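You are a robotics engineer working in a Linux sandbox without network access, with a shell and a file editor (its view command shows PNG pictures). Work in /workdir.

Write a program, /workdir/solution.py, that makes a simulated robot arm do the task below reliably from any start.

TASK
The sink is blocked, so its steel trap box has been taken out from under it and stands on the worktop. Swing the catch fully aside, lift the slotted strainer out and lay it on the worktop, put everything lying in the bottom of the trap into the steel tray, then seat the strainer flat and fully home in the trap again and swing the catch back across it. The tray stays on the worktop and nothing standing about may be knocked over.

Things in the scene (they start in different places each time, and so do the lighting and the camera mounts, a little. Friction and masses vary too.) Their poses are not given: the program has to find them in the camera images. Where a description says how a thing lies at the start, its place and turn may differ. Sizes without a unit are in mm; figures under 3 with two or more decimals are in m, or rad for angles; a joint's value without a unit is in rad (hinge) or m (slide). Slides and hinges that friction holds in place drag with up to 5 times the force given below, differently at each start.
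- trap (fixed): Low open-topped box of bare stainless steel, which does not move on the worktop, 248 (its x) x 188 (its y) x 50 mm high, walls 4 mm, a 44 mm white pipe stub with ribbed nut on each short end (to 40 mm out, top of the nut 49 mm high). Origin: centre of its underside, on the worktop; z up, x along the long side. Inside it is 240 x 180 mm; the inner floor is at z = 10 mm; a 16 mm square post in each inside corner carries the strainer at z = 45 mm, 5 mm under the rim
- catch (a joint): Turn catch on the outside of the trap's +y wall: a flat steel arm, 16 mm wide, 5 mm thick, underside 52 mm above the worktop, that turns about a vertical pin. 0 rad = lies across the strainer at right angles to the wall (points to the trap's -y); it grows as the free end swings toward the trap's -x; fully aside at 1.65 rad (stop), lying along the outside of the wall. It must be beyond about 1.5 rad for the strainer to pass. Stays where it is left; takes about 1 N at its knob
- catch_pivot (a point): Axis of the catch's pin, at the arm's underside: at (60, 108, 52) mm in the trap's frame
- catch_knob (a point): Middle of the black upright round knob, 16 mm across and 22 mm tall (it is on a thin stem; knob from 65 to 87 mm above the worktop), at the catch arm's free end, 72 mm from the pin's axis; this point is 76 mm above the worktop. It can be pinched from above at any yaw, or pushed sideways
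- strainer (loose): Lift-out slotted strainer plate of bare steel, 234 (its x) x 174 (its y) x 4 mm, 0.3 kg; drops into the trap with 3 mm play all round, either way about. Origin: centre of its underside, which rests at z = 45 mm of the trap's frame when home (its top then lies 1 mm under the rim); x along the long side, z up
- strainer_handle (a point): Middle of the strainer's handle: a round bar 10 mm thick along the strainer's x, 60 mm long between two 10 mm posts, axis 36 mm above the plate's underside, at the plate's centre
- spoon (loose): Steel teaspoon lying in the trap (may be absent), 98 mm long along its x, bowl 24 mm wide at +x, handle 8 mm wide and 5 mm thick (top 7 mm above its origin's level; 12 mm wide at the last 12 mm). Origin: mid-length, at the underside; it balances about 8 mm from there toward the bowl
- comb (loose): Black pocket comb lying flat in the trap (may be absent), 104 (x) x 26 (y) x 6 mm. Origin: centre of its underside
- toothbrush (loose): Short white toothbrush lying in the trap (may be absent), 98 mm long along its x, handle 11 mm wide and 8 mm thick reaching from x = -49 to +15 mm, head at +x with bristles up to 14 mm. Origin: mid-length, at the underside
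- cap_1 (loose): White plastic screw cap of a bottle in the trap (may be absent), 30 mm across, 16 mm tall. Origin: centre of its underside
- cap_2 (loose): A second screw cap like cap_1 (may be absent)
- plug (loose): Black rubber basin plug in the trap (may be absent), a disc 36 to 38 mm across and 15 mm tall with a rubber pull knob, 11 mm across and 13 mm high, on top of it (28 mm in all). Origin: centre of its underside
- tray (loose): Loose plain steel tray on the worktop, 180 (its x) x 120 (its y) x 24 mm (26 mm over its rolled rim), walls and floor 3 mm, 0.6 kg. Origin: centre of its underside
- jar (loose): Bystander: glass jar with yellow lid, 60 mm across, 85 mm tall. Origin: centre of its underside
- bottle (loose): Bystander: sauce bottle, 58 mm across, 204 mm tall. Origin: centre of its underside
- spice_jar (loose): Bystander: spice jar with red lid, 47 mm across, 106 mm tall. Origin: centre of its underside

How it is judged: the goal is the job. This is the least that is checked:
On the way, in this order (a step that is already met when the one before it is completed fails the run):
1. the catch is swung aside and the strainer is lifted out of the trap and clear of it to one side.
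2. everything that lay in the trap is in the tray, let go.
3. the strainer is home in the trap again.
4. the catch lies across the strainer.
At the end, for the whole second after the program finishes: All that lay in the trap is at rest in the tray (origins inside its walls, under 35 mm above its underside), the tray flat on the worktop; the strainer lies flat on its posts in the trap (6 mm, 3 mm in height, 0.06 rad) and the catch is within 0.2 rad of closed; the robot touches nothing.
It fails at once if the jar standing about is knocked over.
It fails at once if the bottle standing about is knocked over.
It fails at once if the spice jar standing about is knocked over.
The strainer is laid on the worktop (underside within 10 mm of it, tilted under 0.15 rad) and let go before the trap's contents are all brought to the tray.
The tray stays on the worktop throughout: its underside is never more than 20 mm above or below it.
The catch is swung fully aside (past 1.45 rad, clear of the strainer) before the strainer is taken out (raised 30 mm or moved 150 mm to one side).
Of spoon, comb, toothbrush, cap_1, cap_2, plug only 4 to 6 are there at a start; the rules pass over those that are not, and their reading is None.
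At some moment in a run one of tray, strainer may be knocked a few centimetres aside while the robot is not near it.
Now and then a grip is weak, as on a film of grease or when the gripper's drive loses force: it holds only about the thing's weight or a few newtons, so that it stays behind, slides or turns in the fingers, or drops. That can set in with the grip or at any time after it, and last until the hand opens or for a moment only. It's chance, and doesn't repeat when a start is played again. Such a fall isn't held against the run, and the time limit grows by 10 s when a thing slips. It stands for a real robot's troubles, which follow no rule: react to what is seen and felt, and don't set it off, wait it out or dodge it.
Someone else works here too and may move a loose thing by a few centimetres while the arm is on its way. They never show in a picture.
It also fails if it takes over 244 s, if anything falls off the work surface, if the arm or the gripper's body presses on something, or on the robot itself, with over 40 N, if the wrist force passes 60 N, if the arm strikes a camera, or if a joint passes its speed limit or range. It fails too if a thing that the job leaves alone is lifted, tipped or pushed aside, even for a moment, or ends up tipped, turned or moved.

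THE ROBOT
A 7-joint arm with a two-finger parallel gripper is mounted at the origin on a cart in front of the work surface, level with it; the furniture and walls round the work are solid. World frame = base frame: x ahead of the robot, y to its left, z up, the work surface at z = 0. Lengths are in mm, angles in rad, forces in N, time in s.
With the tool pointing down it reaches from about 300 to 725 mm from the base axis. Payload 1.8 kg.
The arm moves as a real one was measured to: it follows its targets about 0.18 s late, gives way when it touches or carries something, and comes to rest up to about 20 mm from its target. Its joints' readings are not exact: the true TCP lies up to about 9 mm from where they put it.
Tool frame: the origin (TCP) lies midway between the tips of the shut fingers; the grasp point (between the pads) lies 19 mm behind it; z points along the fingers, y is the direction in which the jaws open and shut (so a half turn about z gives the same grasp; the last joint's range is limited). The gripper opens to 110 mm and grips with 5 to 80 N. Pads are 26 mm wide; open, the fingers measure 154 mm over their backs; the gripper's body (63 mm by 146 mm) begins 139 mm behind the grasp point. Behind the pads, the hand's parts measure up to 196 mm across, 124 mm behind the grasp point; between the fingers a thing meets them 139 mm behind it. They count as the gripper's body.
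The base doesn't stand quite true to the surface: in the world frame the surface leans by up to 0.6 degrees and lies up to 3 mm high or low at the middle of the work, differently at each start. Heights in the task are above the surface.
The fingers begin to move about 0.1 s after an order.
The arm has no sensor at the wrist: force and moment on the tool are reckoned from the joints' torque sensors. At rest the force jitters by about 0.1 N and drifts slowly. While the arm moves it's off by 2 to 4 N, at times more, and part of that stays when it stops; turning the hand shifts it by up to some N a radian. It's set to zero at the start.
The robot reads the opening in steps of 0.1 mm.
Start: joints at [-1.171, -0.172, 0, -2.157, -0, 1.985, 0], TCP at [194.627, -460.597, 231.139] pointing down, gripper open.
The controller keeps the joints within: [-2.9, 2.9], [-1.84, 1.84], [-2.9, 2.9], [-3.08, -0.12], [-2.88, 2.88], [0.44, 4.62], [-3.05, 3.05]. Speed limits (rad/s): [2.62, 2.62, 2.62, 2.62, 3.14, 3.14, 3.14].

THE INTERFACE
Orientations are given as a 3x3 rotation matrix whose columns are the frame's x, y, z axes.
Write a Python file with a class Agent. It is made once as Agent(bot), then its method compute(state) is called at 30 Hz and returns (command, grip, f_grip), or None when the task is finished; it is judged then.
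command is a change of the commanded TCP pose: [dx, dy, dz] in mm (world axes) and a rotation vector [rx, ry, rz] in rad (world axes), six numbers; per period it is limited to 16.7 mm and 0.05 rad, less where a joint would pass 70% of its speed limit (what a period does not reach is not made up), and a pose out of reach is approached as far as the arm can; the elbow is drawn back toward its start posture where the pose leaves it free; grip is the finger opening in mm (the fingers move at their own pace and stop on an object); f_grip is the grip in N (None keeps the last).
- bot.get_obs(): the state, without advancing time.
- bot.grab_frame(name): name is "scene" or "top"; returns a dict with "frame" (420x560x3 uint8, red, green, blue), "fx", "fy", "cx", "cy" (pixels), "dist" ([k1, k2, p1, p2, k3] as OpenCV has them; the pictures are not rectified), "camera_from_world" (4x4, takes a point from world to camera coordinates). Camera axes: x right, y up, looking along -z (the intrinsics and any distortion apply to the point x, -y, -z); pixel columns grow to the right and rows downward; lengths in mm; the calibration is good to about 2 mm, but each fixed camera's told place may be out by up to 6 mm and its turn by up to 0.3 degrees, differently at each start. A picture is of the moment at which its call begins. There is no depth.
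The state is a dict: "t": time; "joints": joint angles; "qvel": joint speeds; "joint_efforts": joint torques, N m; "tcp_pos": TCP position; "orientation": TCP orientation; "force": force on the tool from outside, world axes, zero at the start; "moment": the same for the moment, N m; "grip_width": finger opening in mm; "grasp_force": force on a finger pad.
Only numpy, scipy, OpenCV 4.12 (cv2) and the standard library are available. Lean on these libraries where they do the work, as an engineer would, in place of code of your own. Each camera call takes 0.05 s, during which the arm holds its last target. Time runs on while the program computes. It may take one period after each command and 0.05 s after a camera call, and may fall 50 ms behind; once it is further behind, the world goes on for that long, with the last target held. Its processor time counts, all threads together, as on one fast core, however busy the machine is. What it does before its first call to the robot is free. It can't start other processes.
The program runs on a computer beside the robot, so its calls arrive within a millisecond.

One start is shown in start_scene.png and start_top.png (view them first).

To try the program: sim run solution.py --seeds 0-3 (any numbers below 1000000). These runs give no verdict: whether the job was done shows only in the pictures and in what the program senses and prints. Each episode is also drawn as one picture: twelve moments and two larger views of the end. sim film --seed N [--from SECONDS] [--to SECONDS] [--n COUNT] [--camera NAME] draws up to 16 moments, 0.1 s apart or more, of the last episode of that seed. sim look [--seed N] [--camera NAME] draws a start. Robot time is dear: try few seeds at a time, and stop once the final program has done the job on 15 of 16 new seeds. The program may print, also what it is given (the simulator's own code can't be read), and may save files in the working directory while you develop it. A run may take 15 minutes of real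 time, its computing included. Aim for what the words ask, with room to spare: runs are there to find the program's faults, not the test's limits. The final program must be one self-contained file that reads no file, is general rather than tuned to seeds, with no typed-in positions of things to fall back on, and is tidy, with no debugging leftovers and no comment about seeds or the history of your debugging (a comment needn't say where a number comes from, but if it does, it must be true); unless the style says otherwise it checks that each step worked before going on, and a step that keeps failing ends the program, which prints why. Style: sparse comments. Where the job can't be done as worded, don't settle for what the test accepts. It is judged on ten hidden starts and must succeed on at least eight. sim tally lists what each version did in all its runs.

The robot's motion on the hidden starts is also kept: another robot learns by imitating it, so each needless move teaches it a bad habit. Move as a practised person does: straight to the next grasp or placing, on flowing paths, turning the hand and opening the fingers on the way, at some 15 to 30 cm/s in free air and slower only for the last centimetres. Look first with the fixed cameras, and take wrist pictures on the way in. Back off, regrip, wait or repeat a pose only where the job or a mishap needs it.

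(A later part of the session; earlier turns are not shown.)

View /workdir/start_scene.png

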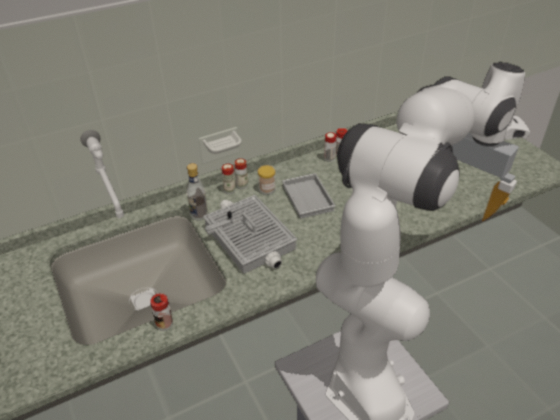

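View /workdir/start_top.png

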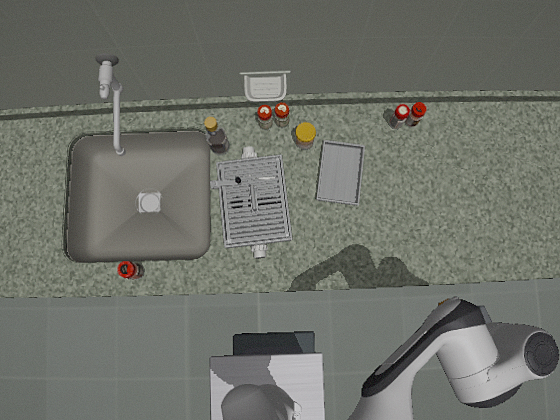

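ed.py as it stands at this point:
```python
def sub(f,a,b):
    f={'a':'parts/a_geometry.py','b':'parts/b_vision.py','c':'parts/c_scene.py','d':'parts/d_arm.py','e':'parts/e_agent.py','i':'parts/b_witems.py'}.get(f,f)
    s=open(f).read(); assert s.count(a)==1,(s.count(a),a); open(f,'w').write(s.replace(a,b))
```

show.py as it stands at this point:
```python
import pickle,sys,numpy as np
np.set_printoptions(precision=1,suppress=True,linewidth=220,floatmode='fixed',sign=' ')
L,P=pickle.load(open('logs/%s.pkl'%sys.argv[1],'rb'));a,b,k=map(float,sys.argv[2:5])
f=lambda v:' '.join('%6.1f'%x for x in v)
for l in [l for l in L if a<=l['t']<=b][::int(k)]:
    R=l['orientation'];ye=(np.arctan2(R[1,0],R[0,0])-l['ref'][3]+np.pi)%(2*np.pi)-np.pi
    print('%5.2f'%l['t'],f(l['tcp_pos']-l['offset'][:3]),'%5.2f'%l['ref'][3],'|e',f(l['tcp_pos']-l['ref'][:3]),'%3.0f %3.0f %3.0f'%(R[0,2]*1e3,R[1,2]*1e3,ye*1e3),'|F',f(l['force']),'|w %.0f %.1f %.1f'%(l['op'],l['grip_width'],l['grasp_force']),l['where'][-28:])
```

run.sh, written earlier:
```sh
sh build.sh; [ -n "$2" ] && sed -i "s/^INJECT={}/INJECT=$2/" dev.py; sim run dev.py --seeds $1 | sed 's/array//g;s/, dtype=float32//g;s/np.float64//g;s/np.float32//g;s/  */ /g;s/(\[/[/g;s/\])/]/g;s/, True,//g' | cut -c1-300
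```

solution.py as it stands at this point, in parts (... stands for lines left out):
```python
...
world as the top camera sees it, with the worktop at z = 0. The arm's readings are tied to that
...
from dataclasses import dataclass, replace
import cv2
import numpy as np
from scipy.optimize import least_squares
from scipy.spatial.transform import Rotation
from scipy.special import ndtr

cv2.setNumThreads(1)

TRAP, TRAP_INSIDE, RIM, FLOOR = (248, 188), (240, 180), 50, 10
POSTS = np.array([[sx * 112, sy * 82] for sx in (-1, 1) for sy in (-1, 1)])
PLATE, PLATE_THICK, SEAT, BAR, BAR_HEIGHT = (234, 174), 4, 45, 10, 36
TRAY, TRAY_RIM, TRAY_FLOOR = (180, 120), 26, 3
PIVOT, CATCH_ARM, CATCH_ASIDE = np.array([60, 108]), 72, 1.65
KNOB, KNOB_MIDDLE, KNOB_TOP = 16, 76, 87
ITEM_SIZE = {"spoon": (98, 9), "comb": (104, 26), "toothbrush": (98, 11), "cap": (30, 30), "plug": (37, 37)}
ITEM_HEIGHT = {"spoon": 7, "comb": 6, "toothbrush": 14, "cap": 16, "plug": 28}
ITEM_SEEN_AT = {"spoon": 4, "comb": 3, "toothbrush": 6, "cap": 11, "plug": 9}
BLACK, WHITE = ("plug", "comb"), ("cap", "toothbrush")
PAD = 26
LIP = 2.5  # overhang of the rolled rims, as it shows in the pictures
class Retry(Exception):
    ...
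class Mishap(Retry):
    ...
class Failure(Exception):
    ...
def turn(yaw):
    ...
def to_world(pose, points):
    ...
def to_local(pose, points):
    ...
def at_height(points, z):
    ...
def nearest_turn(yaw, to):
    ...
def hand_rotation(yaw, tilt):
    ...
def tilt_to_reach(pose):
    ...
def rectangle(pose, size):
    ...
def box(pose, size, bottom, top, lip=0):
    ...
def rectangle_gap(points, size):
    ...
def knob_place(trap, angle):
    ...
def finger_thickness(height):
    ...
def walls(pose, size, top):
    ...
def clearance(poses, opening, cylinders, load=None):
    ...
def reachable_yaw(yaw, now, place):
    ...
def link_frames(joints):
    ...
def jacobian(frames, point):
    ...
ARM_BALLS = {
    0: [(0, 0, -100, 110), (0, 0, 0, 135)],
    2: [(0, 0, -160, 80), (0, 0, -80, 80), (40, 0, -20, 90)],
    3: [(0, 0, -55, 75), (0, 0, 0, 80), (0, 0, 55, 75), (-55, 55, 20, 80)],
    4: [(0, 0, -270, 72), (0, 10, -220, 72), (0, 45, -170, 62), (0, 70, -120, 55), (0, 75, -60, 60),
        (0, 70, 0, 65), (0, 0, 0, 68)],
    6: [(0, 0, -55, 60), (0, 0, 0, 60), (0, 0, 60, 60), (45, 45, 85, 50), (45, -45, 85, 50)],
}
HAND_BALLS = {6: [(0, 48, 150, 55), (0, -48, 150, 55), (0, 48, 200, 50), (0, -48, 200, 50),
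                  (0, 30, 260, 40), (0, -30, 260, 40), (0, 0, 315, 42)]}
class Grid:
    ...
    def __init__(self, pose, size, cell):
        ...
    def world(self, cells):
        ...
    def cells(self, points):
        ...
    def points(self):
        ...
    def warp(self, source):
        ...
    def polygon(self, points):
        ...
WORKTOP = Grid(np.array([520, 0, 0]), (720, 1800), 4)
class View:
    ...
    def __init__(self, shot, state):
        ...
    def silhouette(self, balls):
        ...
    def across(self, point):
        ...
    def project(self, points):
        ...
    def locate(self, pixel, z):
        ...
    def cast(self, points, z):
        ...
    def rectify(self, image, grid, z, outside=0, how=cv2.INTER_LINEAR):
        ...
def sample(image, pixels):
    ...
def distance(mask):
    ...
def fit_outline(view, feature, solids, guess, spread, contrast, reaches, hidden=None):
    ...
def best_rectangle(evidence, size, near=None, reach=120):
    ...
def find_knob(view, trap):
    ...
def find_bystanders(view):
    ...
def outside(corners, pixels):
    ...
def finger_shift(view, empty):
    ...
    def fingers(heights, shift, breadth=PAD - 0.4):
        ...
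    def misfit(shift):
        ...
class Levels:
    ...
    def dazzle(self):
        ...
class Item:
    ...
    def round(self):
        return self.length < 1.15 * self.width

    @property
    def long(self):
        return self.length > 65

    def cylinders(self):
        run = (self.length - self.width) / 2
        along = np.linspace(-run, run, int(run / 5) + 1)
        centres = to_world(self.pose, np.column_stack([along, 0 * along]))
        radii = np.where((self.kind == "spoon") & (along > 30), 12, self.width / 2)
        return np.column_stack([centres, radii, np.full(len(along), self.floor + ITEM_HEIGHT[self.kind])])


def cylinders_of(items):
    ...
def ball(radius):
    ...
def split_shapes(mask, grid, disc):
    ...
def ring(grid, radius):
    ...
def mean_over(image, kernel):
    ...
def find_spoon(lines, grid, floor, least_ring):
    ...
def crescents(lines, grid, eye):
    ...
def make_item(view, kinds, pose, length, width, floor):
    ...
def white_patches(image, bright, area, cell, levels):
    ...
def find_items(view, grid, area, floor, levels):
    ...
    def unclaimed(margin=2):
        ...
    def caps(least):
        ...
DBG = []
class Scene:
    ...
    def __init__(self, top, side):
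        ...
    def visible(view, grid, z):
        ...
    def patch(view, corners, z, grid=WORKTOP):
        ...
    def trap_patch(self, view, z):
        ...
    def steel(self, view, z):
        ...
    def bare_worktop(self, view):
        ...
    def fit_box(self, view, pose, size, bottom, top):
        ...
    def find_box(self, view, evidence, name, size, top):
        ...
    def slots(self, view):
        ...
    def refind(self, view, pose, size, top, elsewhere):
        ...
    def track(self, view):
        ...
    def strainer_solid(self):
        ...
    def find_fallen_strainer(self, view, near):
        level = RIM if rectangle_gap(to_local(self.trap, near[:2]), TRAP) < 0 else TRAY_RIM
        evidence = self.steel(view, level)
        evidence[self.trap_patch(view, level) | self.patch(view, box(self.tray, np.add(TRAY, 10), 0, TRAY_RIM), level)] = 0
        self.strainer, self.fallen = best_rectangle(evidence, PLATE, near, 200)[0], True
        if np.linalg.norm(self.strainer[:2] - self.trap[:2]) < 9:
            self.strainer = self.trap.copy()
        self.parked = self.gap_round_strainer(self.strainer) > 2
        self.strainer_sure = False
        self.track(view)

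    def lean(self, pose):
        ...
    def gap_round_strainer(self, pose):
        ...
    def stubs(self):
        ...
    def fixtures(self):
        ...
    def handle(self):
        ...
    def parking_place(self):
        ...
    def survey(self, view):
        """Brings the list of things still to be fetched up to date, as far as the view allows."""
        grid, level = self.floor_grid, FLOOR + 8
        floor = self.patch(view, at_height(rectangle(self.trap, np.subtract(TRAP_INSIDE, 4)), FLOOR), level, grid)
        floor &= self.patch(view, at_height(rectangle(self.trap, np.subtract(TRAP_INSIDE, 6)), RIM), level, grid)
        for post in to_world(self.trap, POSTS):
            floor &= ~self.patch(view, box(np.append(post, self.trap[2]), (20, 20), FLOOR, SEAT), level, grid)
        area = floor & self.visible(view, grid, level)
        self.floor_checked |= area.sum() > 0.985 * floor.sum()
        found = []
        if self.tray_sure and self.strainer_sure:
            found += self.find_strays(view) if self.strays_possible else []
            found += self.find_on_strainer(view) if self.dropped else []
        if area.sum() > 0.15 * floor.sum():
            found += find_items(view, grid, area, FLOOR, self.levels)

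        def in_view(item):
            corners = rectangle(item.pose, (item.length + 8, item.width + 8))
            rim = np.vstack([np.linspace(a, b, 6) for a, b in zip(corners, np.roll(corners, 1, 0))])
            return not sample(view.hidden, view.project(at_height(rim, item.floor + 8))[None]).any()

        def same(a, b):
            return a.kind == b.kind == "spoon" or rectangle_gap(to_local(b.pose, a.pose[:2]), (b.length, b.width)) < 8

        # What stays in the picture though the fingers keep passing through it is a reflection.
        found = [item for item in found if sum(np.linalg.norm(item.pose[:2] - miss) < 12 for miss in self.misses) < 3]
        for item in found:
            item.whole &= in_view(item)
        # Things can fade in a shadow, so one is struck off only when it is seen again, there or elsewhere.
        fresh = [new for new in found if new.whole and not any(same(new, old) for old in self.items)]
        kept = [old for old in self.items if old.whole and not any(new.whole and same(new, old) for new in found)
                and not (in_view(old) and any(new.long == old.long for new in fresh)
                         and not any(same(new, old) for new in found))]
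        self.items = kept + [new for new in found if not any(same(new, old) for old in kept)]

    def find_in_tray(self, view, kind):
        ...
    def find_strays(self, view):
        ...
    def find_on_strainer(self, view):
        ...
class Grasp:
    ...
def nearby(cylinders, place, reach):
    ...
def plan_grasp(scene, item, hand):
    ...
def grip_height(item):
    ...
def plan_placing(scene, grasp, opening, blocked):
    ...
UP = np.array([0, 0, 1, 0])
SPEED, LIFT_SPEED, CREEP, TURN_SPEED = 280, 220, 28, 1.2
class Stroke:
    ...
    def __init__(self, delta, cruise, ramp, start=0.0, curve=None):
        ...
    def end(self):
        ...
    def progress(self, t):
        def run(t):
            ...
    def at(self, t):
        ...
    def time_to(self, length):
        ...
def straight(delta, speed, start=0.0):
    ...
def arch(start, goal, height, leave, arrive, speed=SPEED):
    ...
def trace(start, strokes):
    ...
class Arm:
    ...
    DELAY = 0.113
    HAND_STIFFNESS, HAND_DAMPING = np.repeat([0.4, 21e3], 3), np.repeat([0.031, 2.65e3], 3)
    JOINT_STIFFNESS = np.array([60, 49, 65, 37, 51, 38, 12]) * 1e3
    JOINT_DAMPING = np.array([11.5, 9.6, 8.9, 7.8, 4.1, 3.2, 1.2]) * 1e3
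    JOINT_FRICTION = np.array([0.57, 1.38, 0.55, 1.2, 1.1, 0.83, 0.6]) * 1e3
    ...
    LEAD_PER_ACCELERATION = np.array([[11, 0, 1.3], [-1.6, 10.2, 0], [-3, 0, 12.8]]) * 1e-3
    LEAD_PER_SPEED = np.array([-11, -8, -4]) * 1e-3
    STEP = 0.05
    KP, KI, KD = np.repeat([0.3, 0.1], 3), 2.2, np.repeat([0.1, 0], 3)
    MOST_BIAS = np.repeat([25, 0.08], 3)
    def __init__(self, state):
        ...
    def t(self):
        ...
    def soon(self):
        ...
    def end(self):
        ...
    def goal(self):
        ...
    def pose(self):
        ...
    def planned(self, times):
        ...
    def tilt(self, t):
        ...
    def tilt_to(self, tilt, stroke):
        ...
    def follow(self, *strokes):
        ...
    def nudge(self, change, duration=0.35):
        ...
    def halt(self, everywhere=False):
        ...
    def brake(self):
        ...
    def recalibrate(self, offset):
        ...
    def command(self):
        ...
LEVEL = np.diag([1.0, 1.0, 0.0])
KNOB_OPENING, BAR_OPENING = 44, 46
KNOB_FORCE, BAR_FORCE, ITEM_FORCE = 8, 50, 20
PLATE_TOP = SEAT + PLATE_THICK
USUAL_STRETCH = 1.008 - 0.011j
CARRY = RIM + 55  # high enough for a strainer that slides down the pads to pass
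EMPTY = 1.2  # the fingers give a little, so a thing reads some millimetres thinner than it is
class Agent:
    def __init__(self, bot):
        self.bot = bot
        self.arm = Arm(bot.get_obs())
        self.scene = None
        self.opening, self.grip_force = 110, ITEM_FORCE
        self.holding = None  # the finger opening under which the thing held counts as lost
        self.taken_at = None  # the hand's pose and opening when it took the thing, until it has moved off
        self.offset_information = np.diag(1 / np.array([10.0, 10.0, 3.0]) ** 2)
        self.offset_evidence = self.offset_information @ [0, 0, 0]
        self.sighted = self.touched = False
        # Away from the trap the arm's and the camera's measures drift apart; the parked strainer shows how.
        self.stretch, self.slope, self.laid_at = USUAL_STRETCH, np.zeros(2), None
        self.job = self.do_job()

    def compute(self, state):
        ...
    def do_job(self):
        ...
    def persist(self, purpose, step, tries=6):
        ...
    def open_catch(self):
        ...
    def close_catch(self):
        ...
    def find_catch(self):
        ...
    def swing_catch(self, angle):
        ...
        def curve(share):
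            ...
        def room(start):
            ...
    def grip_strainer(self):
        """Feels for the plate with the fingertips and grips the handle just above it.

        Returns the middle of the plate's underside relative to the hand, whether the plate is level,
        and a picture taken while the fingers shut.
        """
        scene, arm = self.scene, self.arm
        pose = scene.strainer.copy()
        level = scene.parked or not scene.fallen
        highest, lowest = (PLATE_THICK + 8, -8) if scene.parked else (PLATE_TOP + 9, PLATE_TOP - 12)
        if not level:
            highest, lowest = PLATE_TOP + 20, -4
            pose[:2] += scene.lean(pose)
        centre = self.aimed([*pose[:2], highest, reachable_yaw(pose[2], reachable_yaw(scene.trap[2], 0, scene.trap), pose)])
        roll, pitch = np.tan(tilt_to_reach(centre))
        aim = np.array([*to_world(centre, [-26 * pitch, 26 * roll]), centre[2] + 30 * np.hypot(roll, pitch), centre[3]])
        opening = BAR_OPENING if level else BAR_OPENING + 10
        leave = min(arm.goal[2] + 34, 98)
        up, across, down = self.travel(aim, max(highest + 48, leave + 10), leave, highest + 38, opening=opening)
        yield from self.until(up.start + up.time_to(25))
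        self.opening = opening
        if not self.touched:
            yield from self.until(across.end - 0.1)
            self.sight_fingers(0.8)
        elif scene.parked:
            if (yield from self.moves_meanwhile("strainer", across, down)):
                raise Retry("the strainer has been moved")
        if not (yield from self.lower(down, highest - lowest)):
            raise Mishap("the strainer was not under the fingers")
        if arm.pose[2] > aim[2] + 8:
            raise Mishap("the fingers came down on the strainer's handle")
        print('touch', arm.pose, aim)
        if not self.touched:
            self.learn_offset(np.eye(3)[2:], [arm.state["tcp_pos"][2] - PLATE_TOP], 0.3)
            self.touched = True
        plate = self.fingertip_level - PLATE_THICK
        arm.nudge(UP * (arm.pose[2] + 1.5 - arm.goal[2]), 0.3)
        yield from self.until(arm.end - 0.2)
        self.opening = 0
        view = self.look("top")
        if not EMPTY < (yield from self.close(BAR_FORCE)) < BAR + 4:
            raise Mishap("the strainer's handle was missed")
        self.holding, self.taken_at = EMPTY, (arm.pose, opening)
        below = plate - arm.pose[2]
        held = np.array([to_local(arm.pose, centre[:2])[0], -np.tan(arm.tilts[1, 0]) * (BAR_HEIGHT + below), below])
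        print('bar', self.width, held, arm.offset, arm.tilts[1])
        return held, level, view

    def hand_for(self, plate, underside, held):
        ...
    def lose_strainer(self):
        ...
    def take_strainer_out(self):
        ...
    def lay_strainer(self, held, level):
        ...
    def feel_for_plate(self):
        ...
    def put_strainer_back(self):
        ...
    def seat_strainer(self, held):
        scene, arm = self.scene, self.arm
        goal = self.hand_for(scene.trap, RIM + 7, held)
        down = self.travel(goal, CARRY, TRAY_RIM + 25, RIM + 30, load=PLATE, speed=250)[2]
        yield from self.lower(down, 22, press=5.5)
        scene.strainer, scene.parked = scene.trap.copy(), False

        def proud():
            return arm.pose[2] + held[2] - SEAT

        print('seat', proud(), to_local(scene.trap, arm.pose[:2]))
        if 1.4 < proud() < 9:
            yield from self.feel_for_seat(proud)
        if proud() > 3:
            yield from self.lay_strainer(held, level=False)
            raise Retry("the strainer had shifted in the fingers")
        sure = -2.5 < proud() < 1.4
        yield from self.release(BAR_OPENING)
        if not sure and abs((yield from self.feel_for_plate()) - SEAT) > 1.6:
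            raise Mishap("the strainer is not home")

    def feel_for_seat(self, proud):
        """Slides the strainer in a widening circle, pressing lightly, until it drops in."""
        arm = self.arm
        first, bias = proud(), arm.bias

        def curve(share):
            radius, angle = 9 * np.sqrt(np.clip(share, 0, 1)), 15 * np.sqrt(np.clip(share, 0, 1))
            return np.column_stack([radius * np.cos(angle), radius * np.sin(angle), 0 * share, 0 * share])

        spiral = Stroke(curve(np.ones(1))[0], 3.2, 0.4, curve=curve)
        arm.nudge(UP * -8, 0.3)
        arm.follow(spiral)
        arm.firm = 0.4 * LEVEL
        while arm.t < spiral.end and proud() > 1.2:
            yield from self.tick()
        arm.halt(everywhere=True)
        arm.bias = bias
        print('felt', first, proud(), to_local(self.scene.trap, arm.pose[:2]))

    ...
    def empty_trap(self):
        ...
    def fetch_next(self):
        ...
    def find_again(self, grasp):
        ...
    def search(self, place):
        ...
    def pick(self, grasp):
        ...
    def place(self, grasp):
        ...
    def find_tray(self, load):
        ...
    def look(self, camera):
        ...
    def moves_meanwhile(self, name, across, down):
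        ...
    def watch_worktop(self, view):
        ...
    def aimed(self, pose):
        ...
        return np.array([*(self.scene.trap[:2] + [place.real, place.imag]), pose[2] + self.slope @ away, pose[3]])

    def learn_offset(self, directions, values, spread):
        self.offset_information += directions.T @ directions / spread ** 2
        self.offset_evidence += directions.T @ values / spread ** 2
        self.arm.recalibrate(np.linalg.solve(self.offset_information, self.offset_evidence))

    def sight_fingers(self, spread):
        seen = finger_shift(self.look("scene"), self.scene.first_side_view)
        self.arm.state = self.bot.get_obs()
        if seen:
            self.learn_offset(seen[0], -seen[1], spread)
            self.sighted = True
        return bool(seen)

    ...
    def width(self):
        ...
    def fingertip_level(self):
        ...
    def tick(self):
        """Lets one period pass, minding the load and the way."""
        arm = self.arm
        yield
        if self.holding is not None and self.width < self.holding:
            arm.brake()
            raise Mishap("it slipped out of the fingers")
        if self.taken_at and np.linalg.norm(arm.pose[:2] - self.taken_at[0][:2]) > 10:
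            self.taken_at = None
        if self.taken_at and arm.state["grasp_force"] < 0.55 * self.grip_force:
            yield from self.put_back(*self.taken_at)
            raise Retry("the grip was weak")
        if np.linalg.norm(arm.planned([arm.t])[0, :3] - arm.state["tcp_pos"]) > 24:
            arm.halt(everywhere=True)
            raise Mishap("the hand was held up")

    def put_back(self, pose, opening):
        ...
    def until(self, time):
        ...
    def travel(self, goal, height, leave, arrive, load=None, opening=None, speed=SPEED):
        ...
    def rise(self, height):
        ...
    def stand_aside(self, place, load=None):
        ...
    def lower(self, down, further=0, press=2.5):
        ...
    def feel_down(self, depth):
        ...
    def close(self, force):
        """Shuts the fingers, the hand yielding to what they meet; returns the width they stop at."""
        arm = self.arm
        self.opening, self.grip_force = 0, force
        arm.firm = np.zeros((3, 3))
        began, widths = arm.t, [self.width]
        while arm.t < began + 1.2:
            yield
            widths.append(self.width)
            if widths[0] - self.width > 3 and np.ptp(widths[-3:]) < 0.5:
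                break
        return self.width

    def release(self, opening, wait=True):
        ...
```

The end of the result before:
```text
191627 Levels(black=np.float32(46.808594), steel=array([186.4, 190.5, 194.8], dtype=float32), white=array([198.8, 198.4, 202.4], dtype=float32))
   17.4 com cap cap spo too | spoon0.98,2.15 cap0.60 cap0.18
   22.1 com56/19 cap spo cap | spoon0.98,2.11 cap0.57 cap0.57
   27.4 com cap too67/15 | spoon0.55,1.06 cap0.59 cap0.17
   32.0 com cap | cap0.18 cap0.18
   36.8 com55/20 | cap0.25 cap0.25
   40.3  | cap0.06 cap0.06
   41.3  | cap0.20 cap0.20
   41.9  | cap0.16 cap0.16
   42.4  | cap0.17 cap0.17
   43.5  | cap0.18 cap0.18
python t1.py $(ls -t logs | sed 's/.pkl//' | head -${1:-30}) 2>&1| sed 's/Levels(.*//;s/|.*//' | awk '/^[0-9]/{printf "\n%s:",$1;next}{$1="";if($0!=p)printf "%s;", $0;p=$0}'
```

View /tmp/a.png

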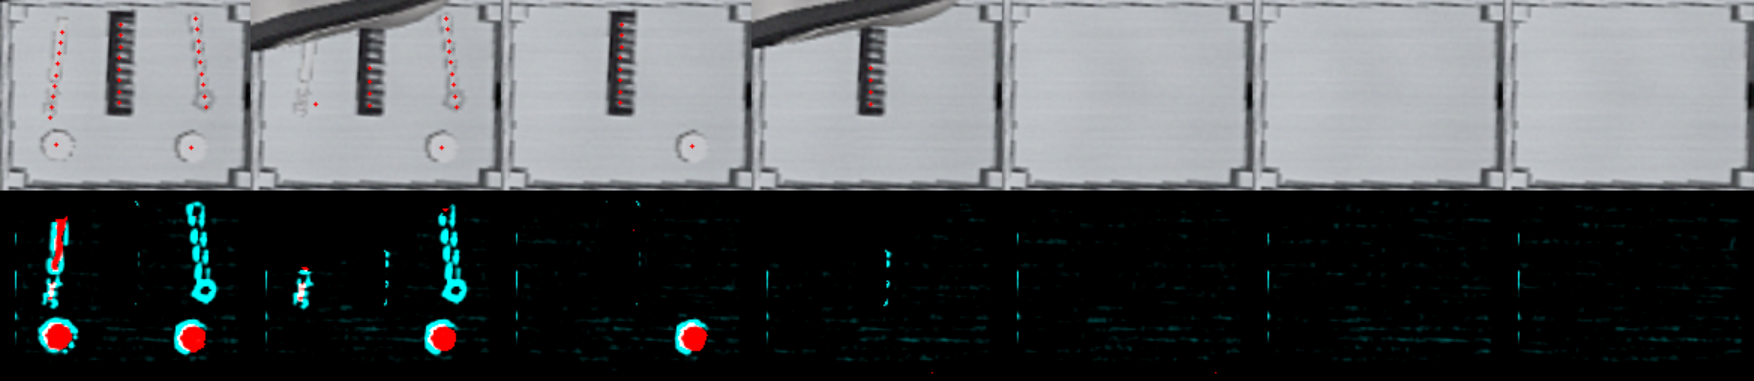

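```bash
cd /workdir && cat > /tmp/e.py <<'E'
import sys; sys.path.insert(0,'/workdir')
from ed import sub
sub('c','''            return a.kind == b.kind == "spoon" or rectangle_gap(to_local(b.pose, a.pose[:2]), (b.length, b.width)) < 8
''','''            return a.kind == b.kind == "spoon" or min(a.gap_to(b.pose[:2]), b.gap_to(a.pose[:2])) < 8

        def replaces(new, old):
            return new.whole and same(new, old) and (new.long or not old.long)
''')
sub('c','not any(new.whole and same(new, old) for new in found)','not any(replaces(new, old) for new in found)')
sub('i','''    def cylinders(self):''','''    def gap_to(self, point):
        return rectangle_gap(to_local(self.pose, point), (self.length, self.width))

    def cylinders(self):''')
sub('c','''        self.parked = self.gap_round_strainer(self.strainer) > 2
''','''        in_trap = rectangle_gap(to_local(self.trap, self.strainer[:2]), TRAP) < 0
        self.parked = not in_trap and self.gap_round_strainer(self.strainer) > 2
''')
sub('a','PLATE, PLATE_THICK, SEAT, BAR, BAR_HEIGHT = (234, 174), 4, 45, 10, 36','PLATE, PLATE_THICK, PLATE_PLAY, SEAT, BAR, BAR_HEIGHT = (234, 174), 4, 3, 45, 10, 36')
sub('e','''        self.holding, self.taken_at = EMPTY, (arm.pose, opening)
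        below =''','''        if level and not scene.parked:
            self.learn_from_pull(centre)
        self.holding, self.taken_at = EMPTY, (arm.pose, opening)
        below =''')
sub('e','''    def sight_fingers(self, spread):''','''    def learn_from_pull(self, centre):
        """The handle pulls the shutting hand aside only once the strainer has used up its play in the trap."""
        arm = self.arm
        jaws = turn(arm.pose[3])[:, 1]
        pulled = (arm.pose[:2] - centre[:2]) @ jaws
        if abs(pulled) > 1.3:
            error = pulled + np.sign(pulled) * min(2 * (abs(pulled) - 1.3), PLATE_PLAY)
            arm.recalibrate(arm.offset[:3] + np.append(error * jaws, 0))

    def sight_fingers(self, spread):''')
sub('e','''        first, bias = proud(), arm.bias

        def curve(share):
            radius, angle = 9 * np.sqrt(np.clip(share, 0, 1)), 15 * np.sqrt(np.clip(share, 0, 1))
            return np.column_stack([radius * np.cos(angle), radius * np.sin(angle), 0 * share, 0 * share])

        spiral = Stroke(curve(np.ones(1))[0], 3.2, 0.4, curve=curve)
        arm.nudge(UP * -8, 0.3)
        arm.follow(spiral)
        arm.firm = 0.4 * LEVEL
''','''        first, bias = proud(), arm.bias

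        def curve(share):
            radius, angle = np.outer([14, 20], np.clip(share, 0, 1) ** 0.6)
            return np.column_stack([radius * np.cos(angle), radius * np.sin(angle), 0 * share, 0 * share])

        spiral = Stroke(curve(np.ones(1))[0], 6.5, 0.4, curve=curve)
        arm.nudge(UP * -8, 0.3)
        arm.follow(spiral)
        arm.firm = LEVEL
''')
E
python3 /tmp/e.py
cat >> devtail.py <<'E'
SEATERR=None
if SEATERR:
    _hf=_A.seat_strainer
    def _ss(s,held):
        held=held+[*SEATERR[int(s.scene.trap[0]*10)%len(SEATERR)],0]; print('SEATERR',held)
        yield from _hf(s,held)
    _A.seat_strainer=_ss
E
sh run.sh 37,39 | grep -v '^ width\|^ grasp\|^ down'
```

```text
seed 37: ran (51.41 s, 0.29 s of it while the program computed)
 peaks (forces smoothed over 0.04 s; joint_speed as a share of its limit): {'wrist_N': 14.94, 'joint_speed': 0.55}
 printed:
 knob 13.818 [-13.99 113.47] 1.6446053402647114 [ -1.08 -11.55 0.48 0. ]
 touch [ 517.53 -133.19 51.9 0.08] [ 517.64 -132.29 58. 0.08]
 bar 6.063000000000001 [-1.79 -0. -5.12] [-1.18 -6.15 2.96 0. ] [0. 0.]
 laid 6.0598213044940135
 items 11.35 [('plug', 37, 37 [-3., 49.]), ('comb', 104, 26 [ -6., -30.]), ('cap', 30, 30 [64., 50.]), ('cap', 30, 30 [-65., 50.]), ('toothbrush', 98, 11 [-75., -29.]), ('spoon', 98, 9 [ 72., -38.])] [('spoon', [0.98, 2.28])] True 0.89
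 strainer moved [ 464.36 -586.02 -0.12] True
 stretch [ 456.58 -585.8 -0.11] [ 464.36 -586.02 -0.12]
 placed [50. 0. 8.5 -2.75] -2.363904903704901
 items 16.5833 [('comb', 104, 26 [ -6., -30.]), ('toothbrush', 98, 11 [-75., -29.]), ('spoon', 98, 9 [ 72., -38.]), ('cap', 30, 30 [64., 50.]), ('cap', 30, 30 [-65., 50.])] [('spoon', [1. , 1.69])] True 0.89
 placed [ 50. -36. 8.5 -1.57] -1.9264883887702489
 items 21.1167 [('comb', 104, 26 [ -6., -30.]), ('toothbrush', 98, 11 [-75., -29.]), ('spoon', 98, 9 [ 72., -38.]), ('cap', 30, 30 [64., 50.])] [('spoon', [1. , 1.47])] True 0.89
 placed [50. 36. 8.5 -1.57] -2.0600537514595807
 items 25.75 [('comb', 104, 26 [ -6., -30.]), ('toothbrush', 98, 11 [-75., -29.]), ('spoon', 98, 9 [ 72., -38.])] [('spoon', [1. , 2.21])] True 0.89
 placed [-29. -31. 4.5 0. ] -0.998809755669102
 items 30.2167 [('comb', 104, 26 [ -6., -30.]), ('toothbrush', 98, 11 [-75., -28.])] [] True 0.89
 placed [-24. 31. 4.5 0. ] -1.242885123575343
 items 34.6833 [('comb', 104, 26 [ -6., -30.])] [] True 0.89
 placed [-24. 0. 4.5 0. ] -0.7984965093643943
 items 38.9167 [] [] True 0.89
 touch [ 456.87 -585.19 10.09 -0.12] [ 456.56 -585.73 17.77 -0.12]
 bar 6.063000000000001 [ 0.28 -0. -4.61] [-1.18 -6.15 2.96 0. ] [0. 0.]
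 seat 0.027158813331503495 [-0.05 -1.14]
 knob 13.818 [61.18 30.7 ] -0.0152505386817443 [-1.18 -6.15 2.96 0. ]
 log 193741
seed 39: ran (76.31 s, 0.21 s of it while the program computed)
 peaks (forces smoothed over 0.04 s; joint_speed as a share of its limit): {'wrist_N': 15.24, 'joint_speed': 0.59}
 printed:
 knob 13.818 [-19.47 113.75] 1.6429962579652353 [ 7.24 -5.22 0.97 0. ]
 touch [595.95 -69.08 53.66 -0.08] [596.3 -68.37 58. -0.08]
 bar 6.063000000000001 [-0.81 -0. -6.01] [ 3.92 -2.24 5.4 0. ] [0. 0.]
 laid -3.3257454886749436
 items 11.7083 [('plug', 37, 37 [ 2., 53.]), ('comb', 104, 26 [ -5., -32.]), ('cap', 30, 30 [66., 53.]), ('cap', 30, 30 [-68., 50.]), ('spoon', 98, 9 [ 75., -32.]), ('toothbrush', 98, 11 [-68., -29.])] [('spoon', [0.99, 2.19]), ('cap', [0.64]), ('cap', [0.17])] True 0.96
 stretch [ 486.39 -531.18 -0.08] [ 490.66 -528.5 -0.08]
 placed [-50. 0. 8.5 -3.53] -1.9963154958709932
 items 17.3083 [('comb', 104, 26 [ -5., -32.]), ('toothbrush', 98, 11 [-68., -29.]), ('cap', 30, 30 [-68., 50.]), ('cap', 30, 30 [65., 52.]), ('spoon', 98, 9 [ 75., -32.])] [('spoon', [0.98, 2.17]), ('cap', [0.61]), ('cap', [0.21])] True 0.96
 placed [-50. -36. 8.5 -4.71] -2.186528628837319
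 items 21.975 [('comb', 104, 26 [ -5., -32.]), ('toothbrush', 98, 11 [-68., -29.]), ('spoon', 98, 9 [ 75., -32.]), ('cap', 30, 30 [66., 52.])] [('spoon', [0.98, 2.11]), ('cap', [0.57]), ('cap', [0.57])] True 0.96
 placed [ 9. -31. 4.5 -3.14] -0.5511916922063236
 items 27.3417 [('comb', 104, 26 [ -5., -32.]), ('toothbrush', 98, 11 [-68., -29.]), ('cap', 30, 30 [65., 52.])] [('spoon', [0.57, 1.1 ]), ('cap', [0.59]), ('cap', [0.16])] True 0.96
 placed [-50. 36. 8.5 -1.57] -0.8354816123078681
 items 32.375 [('comb', 104, 26 [ -6., -32.]), ('toothbrush', 98, 11 [-69., -29.])] [('spoon', [0.51, 1.47]), ('cap', [0.63]), ('cap', [0.16])] True 0.96
 placed [24. 0. 4.5 -3.14] -1.3999889919618216
 items 37.3417 [('toothbrush', 98, 11 [-69., -22.])] [('spoon', [0.5 , 1.47]), ('cap', [0.62]), ('cap', [0.19])] True 0.96
 placed [24. 31. 4.5 -3.14] -1.5662043688652423
 items 42.275 [] [('cap', [0.15]), ('cap', [0.15])] True 0.96
 touch [ 486.01 -529.89 0.24 -0.08] [ 486.47 -531.05 8.84 -0.08]
 bar 6.063000000000001 [-0.69 -0. -5.13] [ 3.92 -2.24 5.4 0. ] [0. 0.]
 seat 5.020434058468737 [ 1.4 -0.87]
 felt 5.020434058468737 5.149331050114171 [2.5 3.97]
 laid 1.2818076838286636
 felt plate -3.9824719843888623
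 61.1 s, while trying to seat the strainer: the strainer had shifted in the fingers
 touch [ 486.51 -534.2 0.16 -0.08] [ 487.02 -533.18 8.21 -0.08]
 bar 2.8200000000000003 [-1.18 -0. -5.27] [ 3.92 -2.24 5.4 0. ] [0. 0.]
 seat -0.6439940861335458 [ 2.75 -0.38]
 knob 13.536000000000001 [60.09 35.79] -0.0012766284433561397 [ 3.92 -2.24 5.4 0. ]
 log 191627
seed 37 drawn, picture: /workdir/pics/film_66_37.png
seed 39 drawn, picture: /workdir/pics/film_66_39.png
2 run
```

```bash
cd /workdir && python3 show.py 191627 45 57 5
```

```text
45.02  487.3 -530.3    2.7 -0.08 |e    0.8    0.8   -1.9   2   3  -2 |F   -2.2    0.4   -5.4 |w 0 6.1 50.0 at_strainer/lower/until/tick
45.19  486.4 -528.4   20.6 -0.08 |e   -0.1    2.7   -5.6  -3   9  -1 |F   -2.1    0.4   -5.0 |w 0 6.1 50.0 at_strainer/lower/until/tick
45.36  488.1 -525.0   57.9 -0.08 |e    0.6    1.5   -4.2   2   6   4 |F   -1.6   -1.6   -4.7 |w 0 6.1 50.0 at_strainer/lower/until/tick
45.52  492.3 -504.1   96.9 -0.08 |e   -0.5    0.1   -1.2   3   2   3 |F   -2.4   -0.9   -2.2 |w 0 6.1 50.0 at_strainer/lower/until/tick
45.69  502.1 -465.3  121.2 -0.08 |e    0.2    1.1   -0.2   3  -0   3 |F   -1.5    0.9   -0.7 |w 0 5.6 20.8 at_strainer/lower/until/tick
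45.86  511.3 -423.6  126.4 -0.08 |e   -0.3    2.2    1.4  -1   2   4 |F   -2.5    1.1   -3.4 |w 0 5.8 20.8 at_strainer/lower/until/tick
46.02  521.5 -384.2  124.9 -0.08 |e    0.2    1.1   -0.1  -3   3   3 |F   -0.8    0.3   -3.3 |w 0 2.8 50.0 at_strainer/lower/until/tick
46.19  531.1 -344.1  124.1 -0.08 |e    0.1    0.7   -0.9  -3   2   2 |F   -1.3    0.2   -3.2 |w 0 2.8 50.0 at_strainer/lower/until/tick
46.36  540.8 -303.9  124.5 -0.08 |e    0.2    0.4   -0.5  -1   1   1 |F   -2.3   -0.4   -2.6 |w 0 2.8 50.0 at_strainer/lower/until/tick
46.52  550.0 -263.4  124.4 -0.08 |e   -0.3    0.3   -0.6  -1   0   1 |F   -1.2    0.8   -3.8 |w 0 2.8 50.0 at_strainer/lower/until/tick
46.69  559.4 -223.0  124.6 -0.08 |e   -0.6    0.2   -0.4  -1   0   0 |F   -1.3    1.1   -3.4 |w 0 2.8 50.0 at_strainer/lower/until/tick
46.86  568.7 -182.6  124.6 -0.08 |e   -1.0    0.1   -0.4  -2   0   0 |F   -1.3   -0.4   -3.8 |w 0 2.8 50.0 at_strainer/lower/until/tick
47.02  578.3 -142.4  124.7 -0.08 |e   -1.1   -0.2   -0.3  -3  -0   0 |F   -0.7    0.8   -3.4 |w 0 2.8 50.0 at_strainer/lower/until/tick
47.19  587.8 -104.1  123.2 -0.08 |e   -1.0   -1.4   -0.5   1  -3   1 |F   -1.8    1.6   -1.1 |w 0 2.8 50.0 at_strainer/lower/until/tick
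47.36  594.1  -77.6  100.1 -0.08 |e   -1.1   -1.4   -0.6   9  -6   2 |F   -2.2    1.5   -2.9 |w 0 2.8 50.0 ack/seat_strainer/lower/tick
47.52  594.8  -67.3   69.4 -0.08 |e   -2.1    1.3    1.7  -2   2   3 |F   -3.0    2.6   -3.3 |w 0 2.8 50.0 ack/seat_strainer/lower/tick
47.69  596.0  -68.8   55.1 -0.08 |e   -0.9   -0.4   -1.6  -4   6  -1 |F   -2.0    1.5    1.6 |w 0 2.8 50.0 ack/seat_strainer/lower/tick
47.86  597.7  -69.4   55.1 -0.08 |e    0.7   -1.0   -0.0   1   2   0 |F   -4.7    1.9    3.9 |w 0 2.8 50.0 _strainer/feel_for_seat/tick
48.02  597.8  -69.4   55.3 -0.08 |e    0.7   -1.0    0.3   1  -0   1 |F   -3.3    1.3   -1.0 |w 0 2.8 50.0 _strainer/feel_for_seat/tick
48.19  597.7  -69.4   55.1 -0.08 |e    0.4   -1.5    6.5   1  -3   2 |F   -4.8    0.2    3.4 |w 0 2.8 50.0 _strainer/feel_for_seat/tick
48.36  597.7  -69.5   55.2 -0.08 |e    1.7   -2.3    8.1   2  -4   3 |F   -2.6    0.9    0.4 |w 0 2.8 50.0 _strainer/feel_for_seat/tick
48.52  597.5  -69.7   55.2 -0.08 |e    2.8   -0.7    8.1   4  -4   1 |F   -2.5    2.3    0.1 |w 0 2.8 50.0 _strainer/feel_for_seat/tick
48.69  597.5  -70.3   55.2 -0.08 |e    1.7    0.9    8.1   4  -2  -4 |F   -2.8    2.4    2.0 |w 0 2.8 50.0 _strainer/feel_for_seat/tick
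48.86  598.0  -70.7   55.3 -0.08 |e   -0.4    1.0    8.2   4  -4  -4 |F   -4.2    2.0    0.9 |w 0 2.8 50.0 _strainer/feel_for_seat/tick
49.02  598.0  -70.7   55.3 -0.08 |e   -2.7   -0.6    8.2  -1  -5  -3 |F   -5.8    1.0    1.8 |w 0 2.8 50.0 _strainer/feel_for_seat/tick
49.19  598.0  -70.5   55.2 -0.08 |e   -3.4   -3.1    8.1  -3  -6  -2 |F   -5.3   -0.1    2.0 |w 0 2.8 50.0 _strainer/feel_for_seat/tick
49.36  598.2  -68.5   55.2 -0.08 |e   -2.0   -3.8    8.1  -3  -5  -2 |F   -4.0   -0.1    2.2 |w 0 2.8 50.0 _strainer/feel_for_seat/tick
49.52  598.4  -65.9   55.3 -0.08 |e    0.8   -2.9    8.1  -1  -3  -2 |F   -3.5    0.3    1.8 |w 0 2.8 50.0 _strainer/feel_for_seat/tick
49.69  597.9  -65.0   55.3 -0.08 |e    3.4   -1.8    8.1   7  -2  -3 |F   -0.7    0.6    1.1 |w 0 2.8 50.0 _strainer/feel_for_seat/tick
49.86  594.9  -65.2   55.3 -0.08 |e    3.1   -0.1    8.1   5  -0   0 |F   -1.0    1.2    0.7 |w 0 2.8 50.0 _strainer/feel_for_seat/tick
50.02  594.1  -67.1   55.2 -0.08 |e    3.7    0.9    8.0   5   0   1 |F   -0.4    2.6    0.1 |w 0 2.8 50.0 _strainer/feel_for_seat/tick
50.19  593.7  -70.0   55.1 -0.08 |e    3.0    1.4    8.0   5  -1   1 |F   -2.0    1.4    2.2 |w 0 2.8 50.0 _strainer/feel_for_seat/tick
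50.36  593.5  -70.8   55.2 -0.08 |e    0.9    3.4    8.1   4   2   2 |F   -1.4    5.4    0.7 |w 0 2.8 50.0 _strainer/feel_for_seat/tick
50.52  593.5  -70.9   55.2 -0.08 |e   -2.2    5.0    8.0  -3   2   2 |F   -3.5    5.0    2.1 |w 0 2.8 50.0 _strainer/feel_for_seat/tick
50.69  596.9  -71.2   55.2 -0.08 |e   -2.4    4.8    8.1  -5   2   2 |F   -4.0    4.6    3.5 |w 0 2.8 50.0 _strainer/feel_for_seat/tick
50.86  598.1  -71.2   55.2 -0.08 |e   -4.4    3.3    8.1  -5   1   2 |F   -6.5    3.7    2.8 |w 0 2.8 50.0 _strainer/feel_for_seat/tick
51.02  598.1  -71.2   55.2 -0.08 |e   -6.7    0.6    8.1 -10  -0   3 |F   -8.2    2.0    3.9 |w 0 2.8 50.0 _strainer/feel_for_seat/tick
51.19  598.2  -71.0   55.2 -0.08 |e   -7.6   -2.8    8.1 -12  -2   4 |F   -8.8    0.4    4.8 |w 0 2.8 50.0 _strainer/feel_for_seat/tick
51.36  598.2  -70.8   55.2 -0.08 |e   -7.1   -6.2    8.0 -12  -3   2 |F   -9.2   -1.3    5.6 |w 0 3.0 50.0 _strainer/feel_for_seat/tick
51.52  598.3  -69.3   55.2 -0.08 |e   -5.0   -7.8    8.0 -12  -3  -0 |F   -7.5   -2.5    3.9 |w 0 2.8 50.0 _strainer/feel_for_seat/tick
51.69  598.6  -64.6   55.3 -0.08 |e   -1.5   -5.3    8.1  -7  -4   1 |F   -6.1   -7.1    3.2 |w 0 3.0 50.0 _strainer/feel_for_seat/tick
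51.86  598.7  -64.7   55.3 -0.08 |e    2.3   -6.1    8.2   6  -6   1 |F   -4.4   -4.7    1.5 |w 0 2.8 50.0 _strainer/feel_for_seat/tick
52.02  598.4  -64.6   55.4 -0.08 |e    5.8   -5.4    8.2  12  -6   0 |F   -1.5   -3.7    0.3 |w 0 2.8 50.0 _strainer/feel_for_seat/tick
52.19  596.6  -64.5   55.3 -0.08 |e    7.2   -3.2    8.2  11  -4  -4 |F   -1.4   -3.4    1.1 |w 0 2.8 50.0 _strainer/feel_for_seat/tick
52.36  593.9  -64.4   55.3 -0.08 |e    6.8    0.0    8.1   9  -1  -4 |F   -0.6    0.2   -0.2 |w 0 2.8 50.0 _strainer/feel_for_seat/tick
52.52  592.4  -64.4   55.2 -0.08 |e    6.4    3.8    8.1   8   2  -0 |F    1.6    3.1   -0.6 |w 0 2.8 50.0 _strainer/feel_for_seat/tick
52.69  592.2  -66.3   55.2 -0.08 |e    5.8    5.9    8.1   8   2   2 |F    2.7    2.7   -1.8 |w 0 2.8 50.0 _strainer/feel_for_seat/tick
52.86  591.9  -70.4   55.3 -0.08 |e    3.7    5.3    8.2   8   0   2 |F    0.9    2.2   -2.2 |w 0 2.8 50.0 _strainer/feel_for_seat/tick
53.02  592.0  -70.7   55.2 -0.08 |e    1.0    7.8    8.1   5   4   1 |F   -2.6    5.3    0.7 |w 0 2.8 50.0 _strainer/feel_for_seat/tick
53.19  591.9  -70.9   55.1 -0.08 |e   -2.9    9.3    8.0  -7   6   2 |F   -4.7    6.4    1.6 |w 0 2.8 50.0 _strainer/feel_for_seat/tick
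53.36  596.2  -71.3   55.2 -0.08 |e   -2.7    9.1    8.0  -6   7   1 |F   -3.8    7.1    1.8 |w 0 2.8 50.0 _strainer/feel_for_seat/tick
53.52  598.0  -71.5   55.2 -0.08 |e   -4.8    7.9    8.1  -6   7   1 |F   -5.8    8.1    2.7 |w 0 2.8 50.0 _strainer/feel_for_seat/tick
53.69  598.0  -71.4   55.2 -0.08 |e   -8.2    5.6    8.1 -15   8   1 |F   -9.3    6.9    4.4 |w 0 2.8 50.0 _strainer/feel_for_seat/tick
53.86  598.1  -71.3   55.2 -0.08 |e  -10.6    2.4    8.0 -18   8   2 |F  -11.3    5.1    5.8 |w 0 2.8 50.0 _strainer/feel_for_seat/tick
54.02  598.2  -71.1   55.2 -0.08 |e  -11.8   -1.4    8.1 -18   7  -1 |F  -13.0    2.6    5.5 |w 0 2.8 50.0 _strainer/feel_for_seat/tick
54.19  598.3  -71.0   55.2 -0.08 |e  -11.7   -5.5    8.1 -19   3  -4 |F  -12.8    0.4    5.7 |w 0 2.8 50.0 _strainer/feel_for_seat/tick
54.36  598.3  -70.8   55.2 -0.08 |e  -10.3   -9.3    8.1 -20  -3  -5 |F  -13.1   -2.1    5.8 |w 0 3.0 50.0 _strainer/feel_for_seat/tick
54.52  598.4  -69.3   55.2 -0.08 |e   -7.7  -11.2    8.1 -20  -4  -5 |F  -13.7   -3.0    5.8 |w 0 3.0 50.0 _strainer/feel_for_seat/tick
54.69  598.8  -65.7   55.2 -0.08 |e   -4.7   -9.6    8.1 -14  -4  -4 |F  -13.5   -2.3    6.0 |w 0 3.0 50.0 _strainer/feel_for_seat/tick
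54.86  599.1  -64.6   55.3 -0.08 |e   -3.6   -9.0    8.1 -10  -5  -2 |F  -14.2   -4.0    7.9 |w 0 3.0 50.0 _strainer/feel_for_seat/tick
55.02  598.8  -65.0   55.4 -0.08 |e   -0.3   -0.4    0.1 -10  -5  -3 |F   -8.7    0.3    3.1 |w 0 2.8 50.0 iner/lay_strainer/until/tick
55.19  599.4  -65.7   59.7 -0.08 |e    0.3   -1.1    0.8  -4  -6  -2 |F   -1.9    1.1   -6.0 |w 0 2.8 50.0 iner/lay_strainer/until/tick
55.36  600.1  -66.4   83.0 -0.08 |e    1.0   -1.8   -1.3  -0  -7  -3 |F   -2.1    0.5   -4.6 |w 0 2.8 50.0 iner/lay_strainer/until/tick
55.52  600.7  -68.4  120.2 -0.08 |e    2.0   -1.8   -0.6   7  -4  -0 |F   -1.4    1.3   -2.9 |w 0 2.8 50.0 iner/lay_strainer/until/tick
55.69  595.3  -84.9  146.3 -0.08 |e    0.7   -1.8   -0.0  12  -3   3 |F   -2.4    1.7   -1.7 |w 0 2.8 50.0 iner/lay_strainer/until/tick
55.86  585.4 -118.9  151.3 -0.08 |e   -0.8   -0.8    1.3   6  -2   2 |F   -2.3    2.2   -3.9 |w 0 2.8 50.0 iner/lay_strainer/until/tick
56.02  575.1 -159.1  150.3 -0.08 |e   -1.3   -0.6    0.3   1  -0  -0 |F   -1.8    0.7   -3.5 |w 0 2.8 50.0 iner/lay_strainer/until/tick
56.19  567.1 -199.9  149.9 -0.08 |e    0.4   -0.9   -0.1   2  -0  -1 |F   -2.1    1.0   -3.1 |w 0 2.8 50.0 iner/lay_strainer/until/tick
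56.36  556.9 -239.7  149.6 -0.08 |e    0.0   -0.2   -0.4  -2   1  -1 |F   -2.0    1.8   -4.6 |w 0 2.8 50.0 iner/lay_strainer/until/tick
56.52  548.2 -280.0  149.7 -0.08 |e    1.2    0.0   -0.3  -1   2  -1 |F   -1.7   -0.2   -3.3 |w 0 2.8 50.0 iner/lay_strainer/until/tick
56.69  538.0 -320.3  149.4 -0.08 |e    0.8    0.2   -0.6  -1   3  -1 |F   -2.0    1.2   -3.3 |w 0 2.8 50.0 iner/lay_strainer/until/tick
56.86  528.3 -360.3  150.0 -0.08 |e    0.8    0.7   -0.0  -2   4  -1 |F   -2.1    0.9   -3.1 |w 0 2.8 50.0 iner/lay_strainer/until/tick
```

```bash
cd /workdir && cat > /tmp/e.py <<'E'
import sys; sys.path.insert(0,'/workdir')
from ed import sub
sub('e','''        if 1.4 < proud() < 9:
            yield from self.feel_for_seat(proud)
        if proud() > 3:
            yield from self.lay_strainer(held, level=False)
            raise Retry("the strainer had shifted in the fingers")
        sure = -2.5 < proud() < 1.4
        yield from self.release(BAR_OPENING)
        if not sure and abs((yield from self.feel_for_plate()) - SEAT) > 1.6:
            raise Mishap("the strainer is not home")
''','''        if 1.4 < proud() < 7 and not self.weakened:
            yield from self.feel_for_seat(proud)
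        sure = -2.5 < proud() < 1.4 and not self.weakened
        yield from self.release(BAR_OPENING)
        if sure:
            return
        too_high = (yield from self.feel_for_plate()) - SEAT
        print('too high', too_high)
        if 1.6 < too_high < 7:
            scene.strainer, scene.fallen = np.append(to_world(arm.pose, held[:2]), arm.pose[3]), True
            raise Retry("the strainer lies on the rim")
        if abs(too_high) > 1.6:
            raise Mishap("the strainer is not home")
''')
sub('e','''        if self.taken_at and arm.state["grasp_force"] < 0.55 * self.grip_force:
            yield from self.put_back(*self.taken_at)
            raise Retry("the grip was weak")
''','''        if self.holding is not None and arm.state["grasp_force"] < 0.55 * self.grip_force:
            self.weakened = True
            if self.taken_at:
                yield from self.put_back(*self.taken_at)
                raise Retry("the grip was weak")
''')
sub('e','''        self.opening, self.grip_force = 0, force
''','''        self.opening, self.grip_force, self.weakened = 0, force, False
''')
sub('e','''        self.offset_information = np''','''        self.weakened = False  # the grip has lost force since the fingers shut
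        self.offset_information = np''')
E
python3 /tmp/e.py; sed -i 's/^SEATERR=None/SEATERR=[(0,6.5),(6,-6),(-7,1),(-5,-5),(2,-8)]/' devtail.py;  sh run.sh 41,42,43 | grep -v '^ width\|^ grasp\|^ down\|^ items\|^ placed'; sed -i 's/^SEATERR=\[.*/SEATERR=None/' devtail.py
```

```text
seed 41: ran (81.33 s, 0.28 s of it while the program computed)
 peaks (forces smoothed over 0.04 s; joint_speed as a share of its limit): {'wrist_N': 19.46, 'joint_speed': 0.42}; upsets: ['tray was moved 15 mm at 1.7 s']
 printed:
 knob 13.818 [-16.59 115.27] 1.6654329350937411 [11.33 -8.32 1.52 0. ]
 touch [594.55 -27.77 53.55 0.13] [595.23 -27. 58. 0.13]
 bar 6.063000000000001 [-0.95 -0. -5.9 ] [ 8.78 -6.25 5.87 0. ] [0. 0.]
 tray moved [ 592.55 -262.85 0.61] True
 laid 5.186642189778791
 stretch [ 477.9 -515.48 -0.07] [ 482.91 -515.4 -0.07]
 38.5 s, while trying to bring a thing to the tray: the grip was weak
 42.4 s, while trying to bring a thing to the tray: the fingers came down on something by the cap
 48.6 s, while trying to bring a thing to the tray: the fingers came down on something by the cap
 54.9 s, while trying to bring a thing to the tray: the fingers came down on something by the cap
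 61.1 s, while trying to bring a thing to the tray: the fingers came down on something by the cap
 67.4 s, while trying to bring a thing to the tray: the fingers came down on something by the cap
 73.6 s, while trying to bring a thing to the tray: the fingers came down on something by the cap
 79.9 s, while trying to bring a thing to the tray: the fingers came down on something by the cap
 Stopped: could not bring a thing to the tray: the fingers came down on something by the cap
 log 193873
seed 42: ran (56.27 s, 0.25 s of it while the program computed)
 peaks (forces smoothed over 0.04 s; joint_speed as a share of its limit): {'wrist_N': 13.57, 'joint_speed': 0.46}; upsets: ['tray knocked at 30.4 s']
 printed:
 knob 13.818 [-21.75 115.21] 1.6587444727123526 [ 9.88 -3.82 1.19 0. ]
 touch [612.04 -49.35 54.83 0.07] [612.17 -48.53 58. 0.08]
 bar 6.063000000000001 [-1.16 -0. -6.21] [ 4.82 -0.29 6.8 0. ] [0. 0.]
 tray moved [ 484.93 -449.2 0.19] False
 laid 11.332809939037404
 felt plate 14.49323018637564
 tray moved [ 513.76 -412.23 0.21] True
 fallen [ 504.96 -263.91 0.08] [ 510.08 -268.44 0.07] True
 16.0 s, while trying to lay the strainer on the worktop: the strainer does not lie flat
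 tray moved [ 714.3 -570.05 0.34] True
 touch [ 506.41 -268.41 2.09 0.08] [ 508.3 -267.93 12. 0.08]
 bar 6.063000000000001 [ 0.72 -0. -4.72] [ 4.82 -0.29 6.8 0. ] [0. 0.]
 SEATERR [ 6.72 -6. -4.72]
 seat 1.4562201040674978 [-4.8 5.24]
 felt 1.4562201040674978 0.8911169288075342 [-9.55 1.27]
 knob 13.536000000000001 [59.17 35.8 ] 0.01143669063248727 [ 4.82 -0.29 6.8 0. ]
 log 198421
seed 43: ran (43.26 s, 0.21 s of it while the program computed)
 peaks (forces smoothed over 0.04 s; joint_speed as a share of its limit): {'wrist_N': 10.14, 'joint_speed': 0.49}; upsets: ['strainer knocked at 28.6 s']
 printed:
 knob 13.818 [-12.11 113.45] 1.6462150351140232 [ 5.63 -7.65 0.96 0. ]
 touch [ 524.56 -166.28 54.9 0.13] [ 525.91 -167.16 58. 0.14]
 bar 6.063000000000001 [-1.01 -0. -5.6 ] [ 3.27 -6.39 6.71 0. ] [0. 0.]
 laid -1.970895587239772
 stretch [434.06 52.14 -0.06] [434.43 49.16 -0.06]
 strainer moved [482.83 34.16 -0.06] True
 touch [483. 36.58 0.93 -0.06] [483. 36.79 10.57 -0.06]
 bar 2.9610000000000003 [-1.36 -0. -5.47] [ 3.27 -6.39 6.71 0. ] [0. 0.]
 SEATERR [ 0.64 -8. -5.47]
 seat 0.9680023598356229 [0.2 6.88]
 knob 13.536000000000001 [61.01 31.11] -0.013163131142623657 [ 3.27 -6.39 6.71 0. ]
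 log 192989
seed 41 drawn, picture: /workdir/pics/film_69_41.png
seed 42 drawn, picture: /workdir/pics/film_69_42.png
seed 43 drawn, picture: /workdir/pics/film_69_43.png
3 run
```

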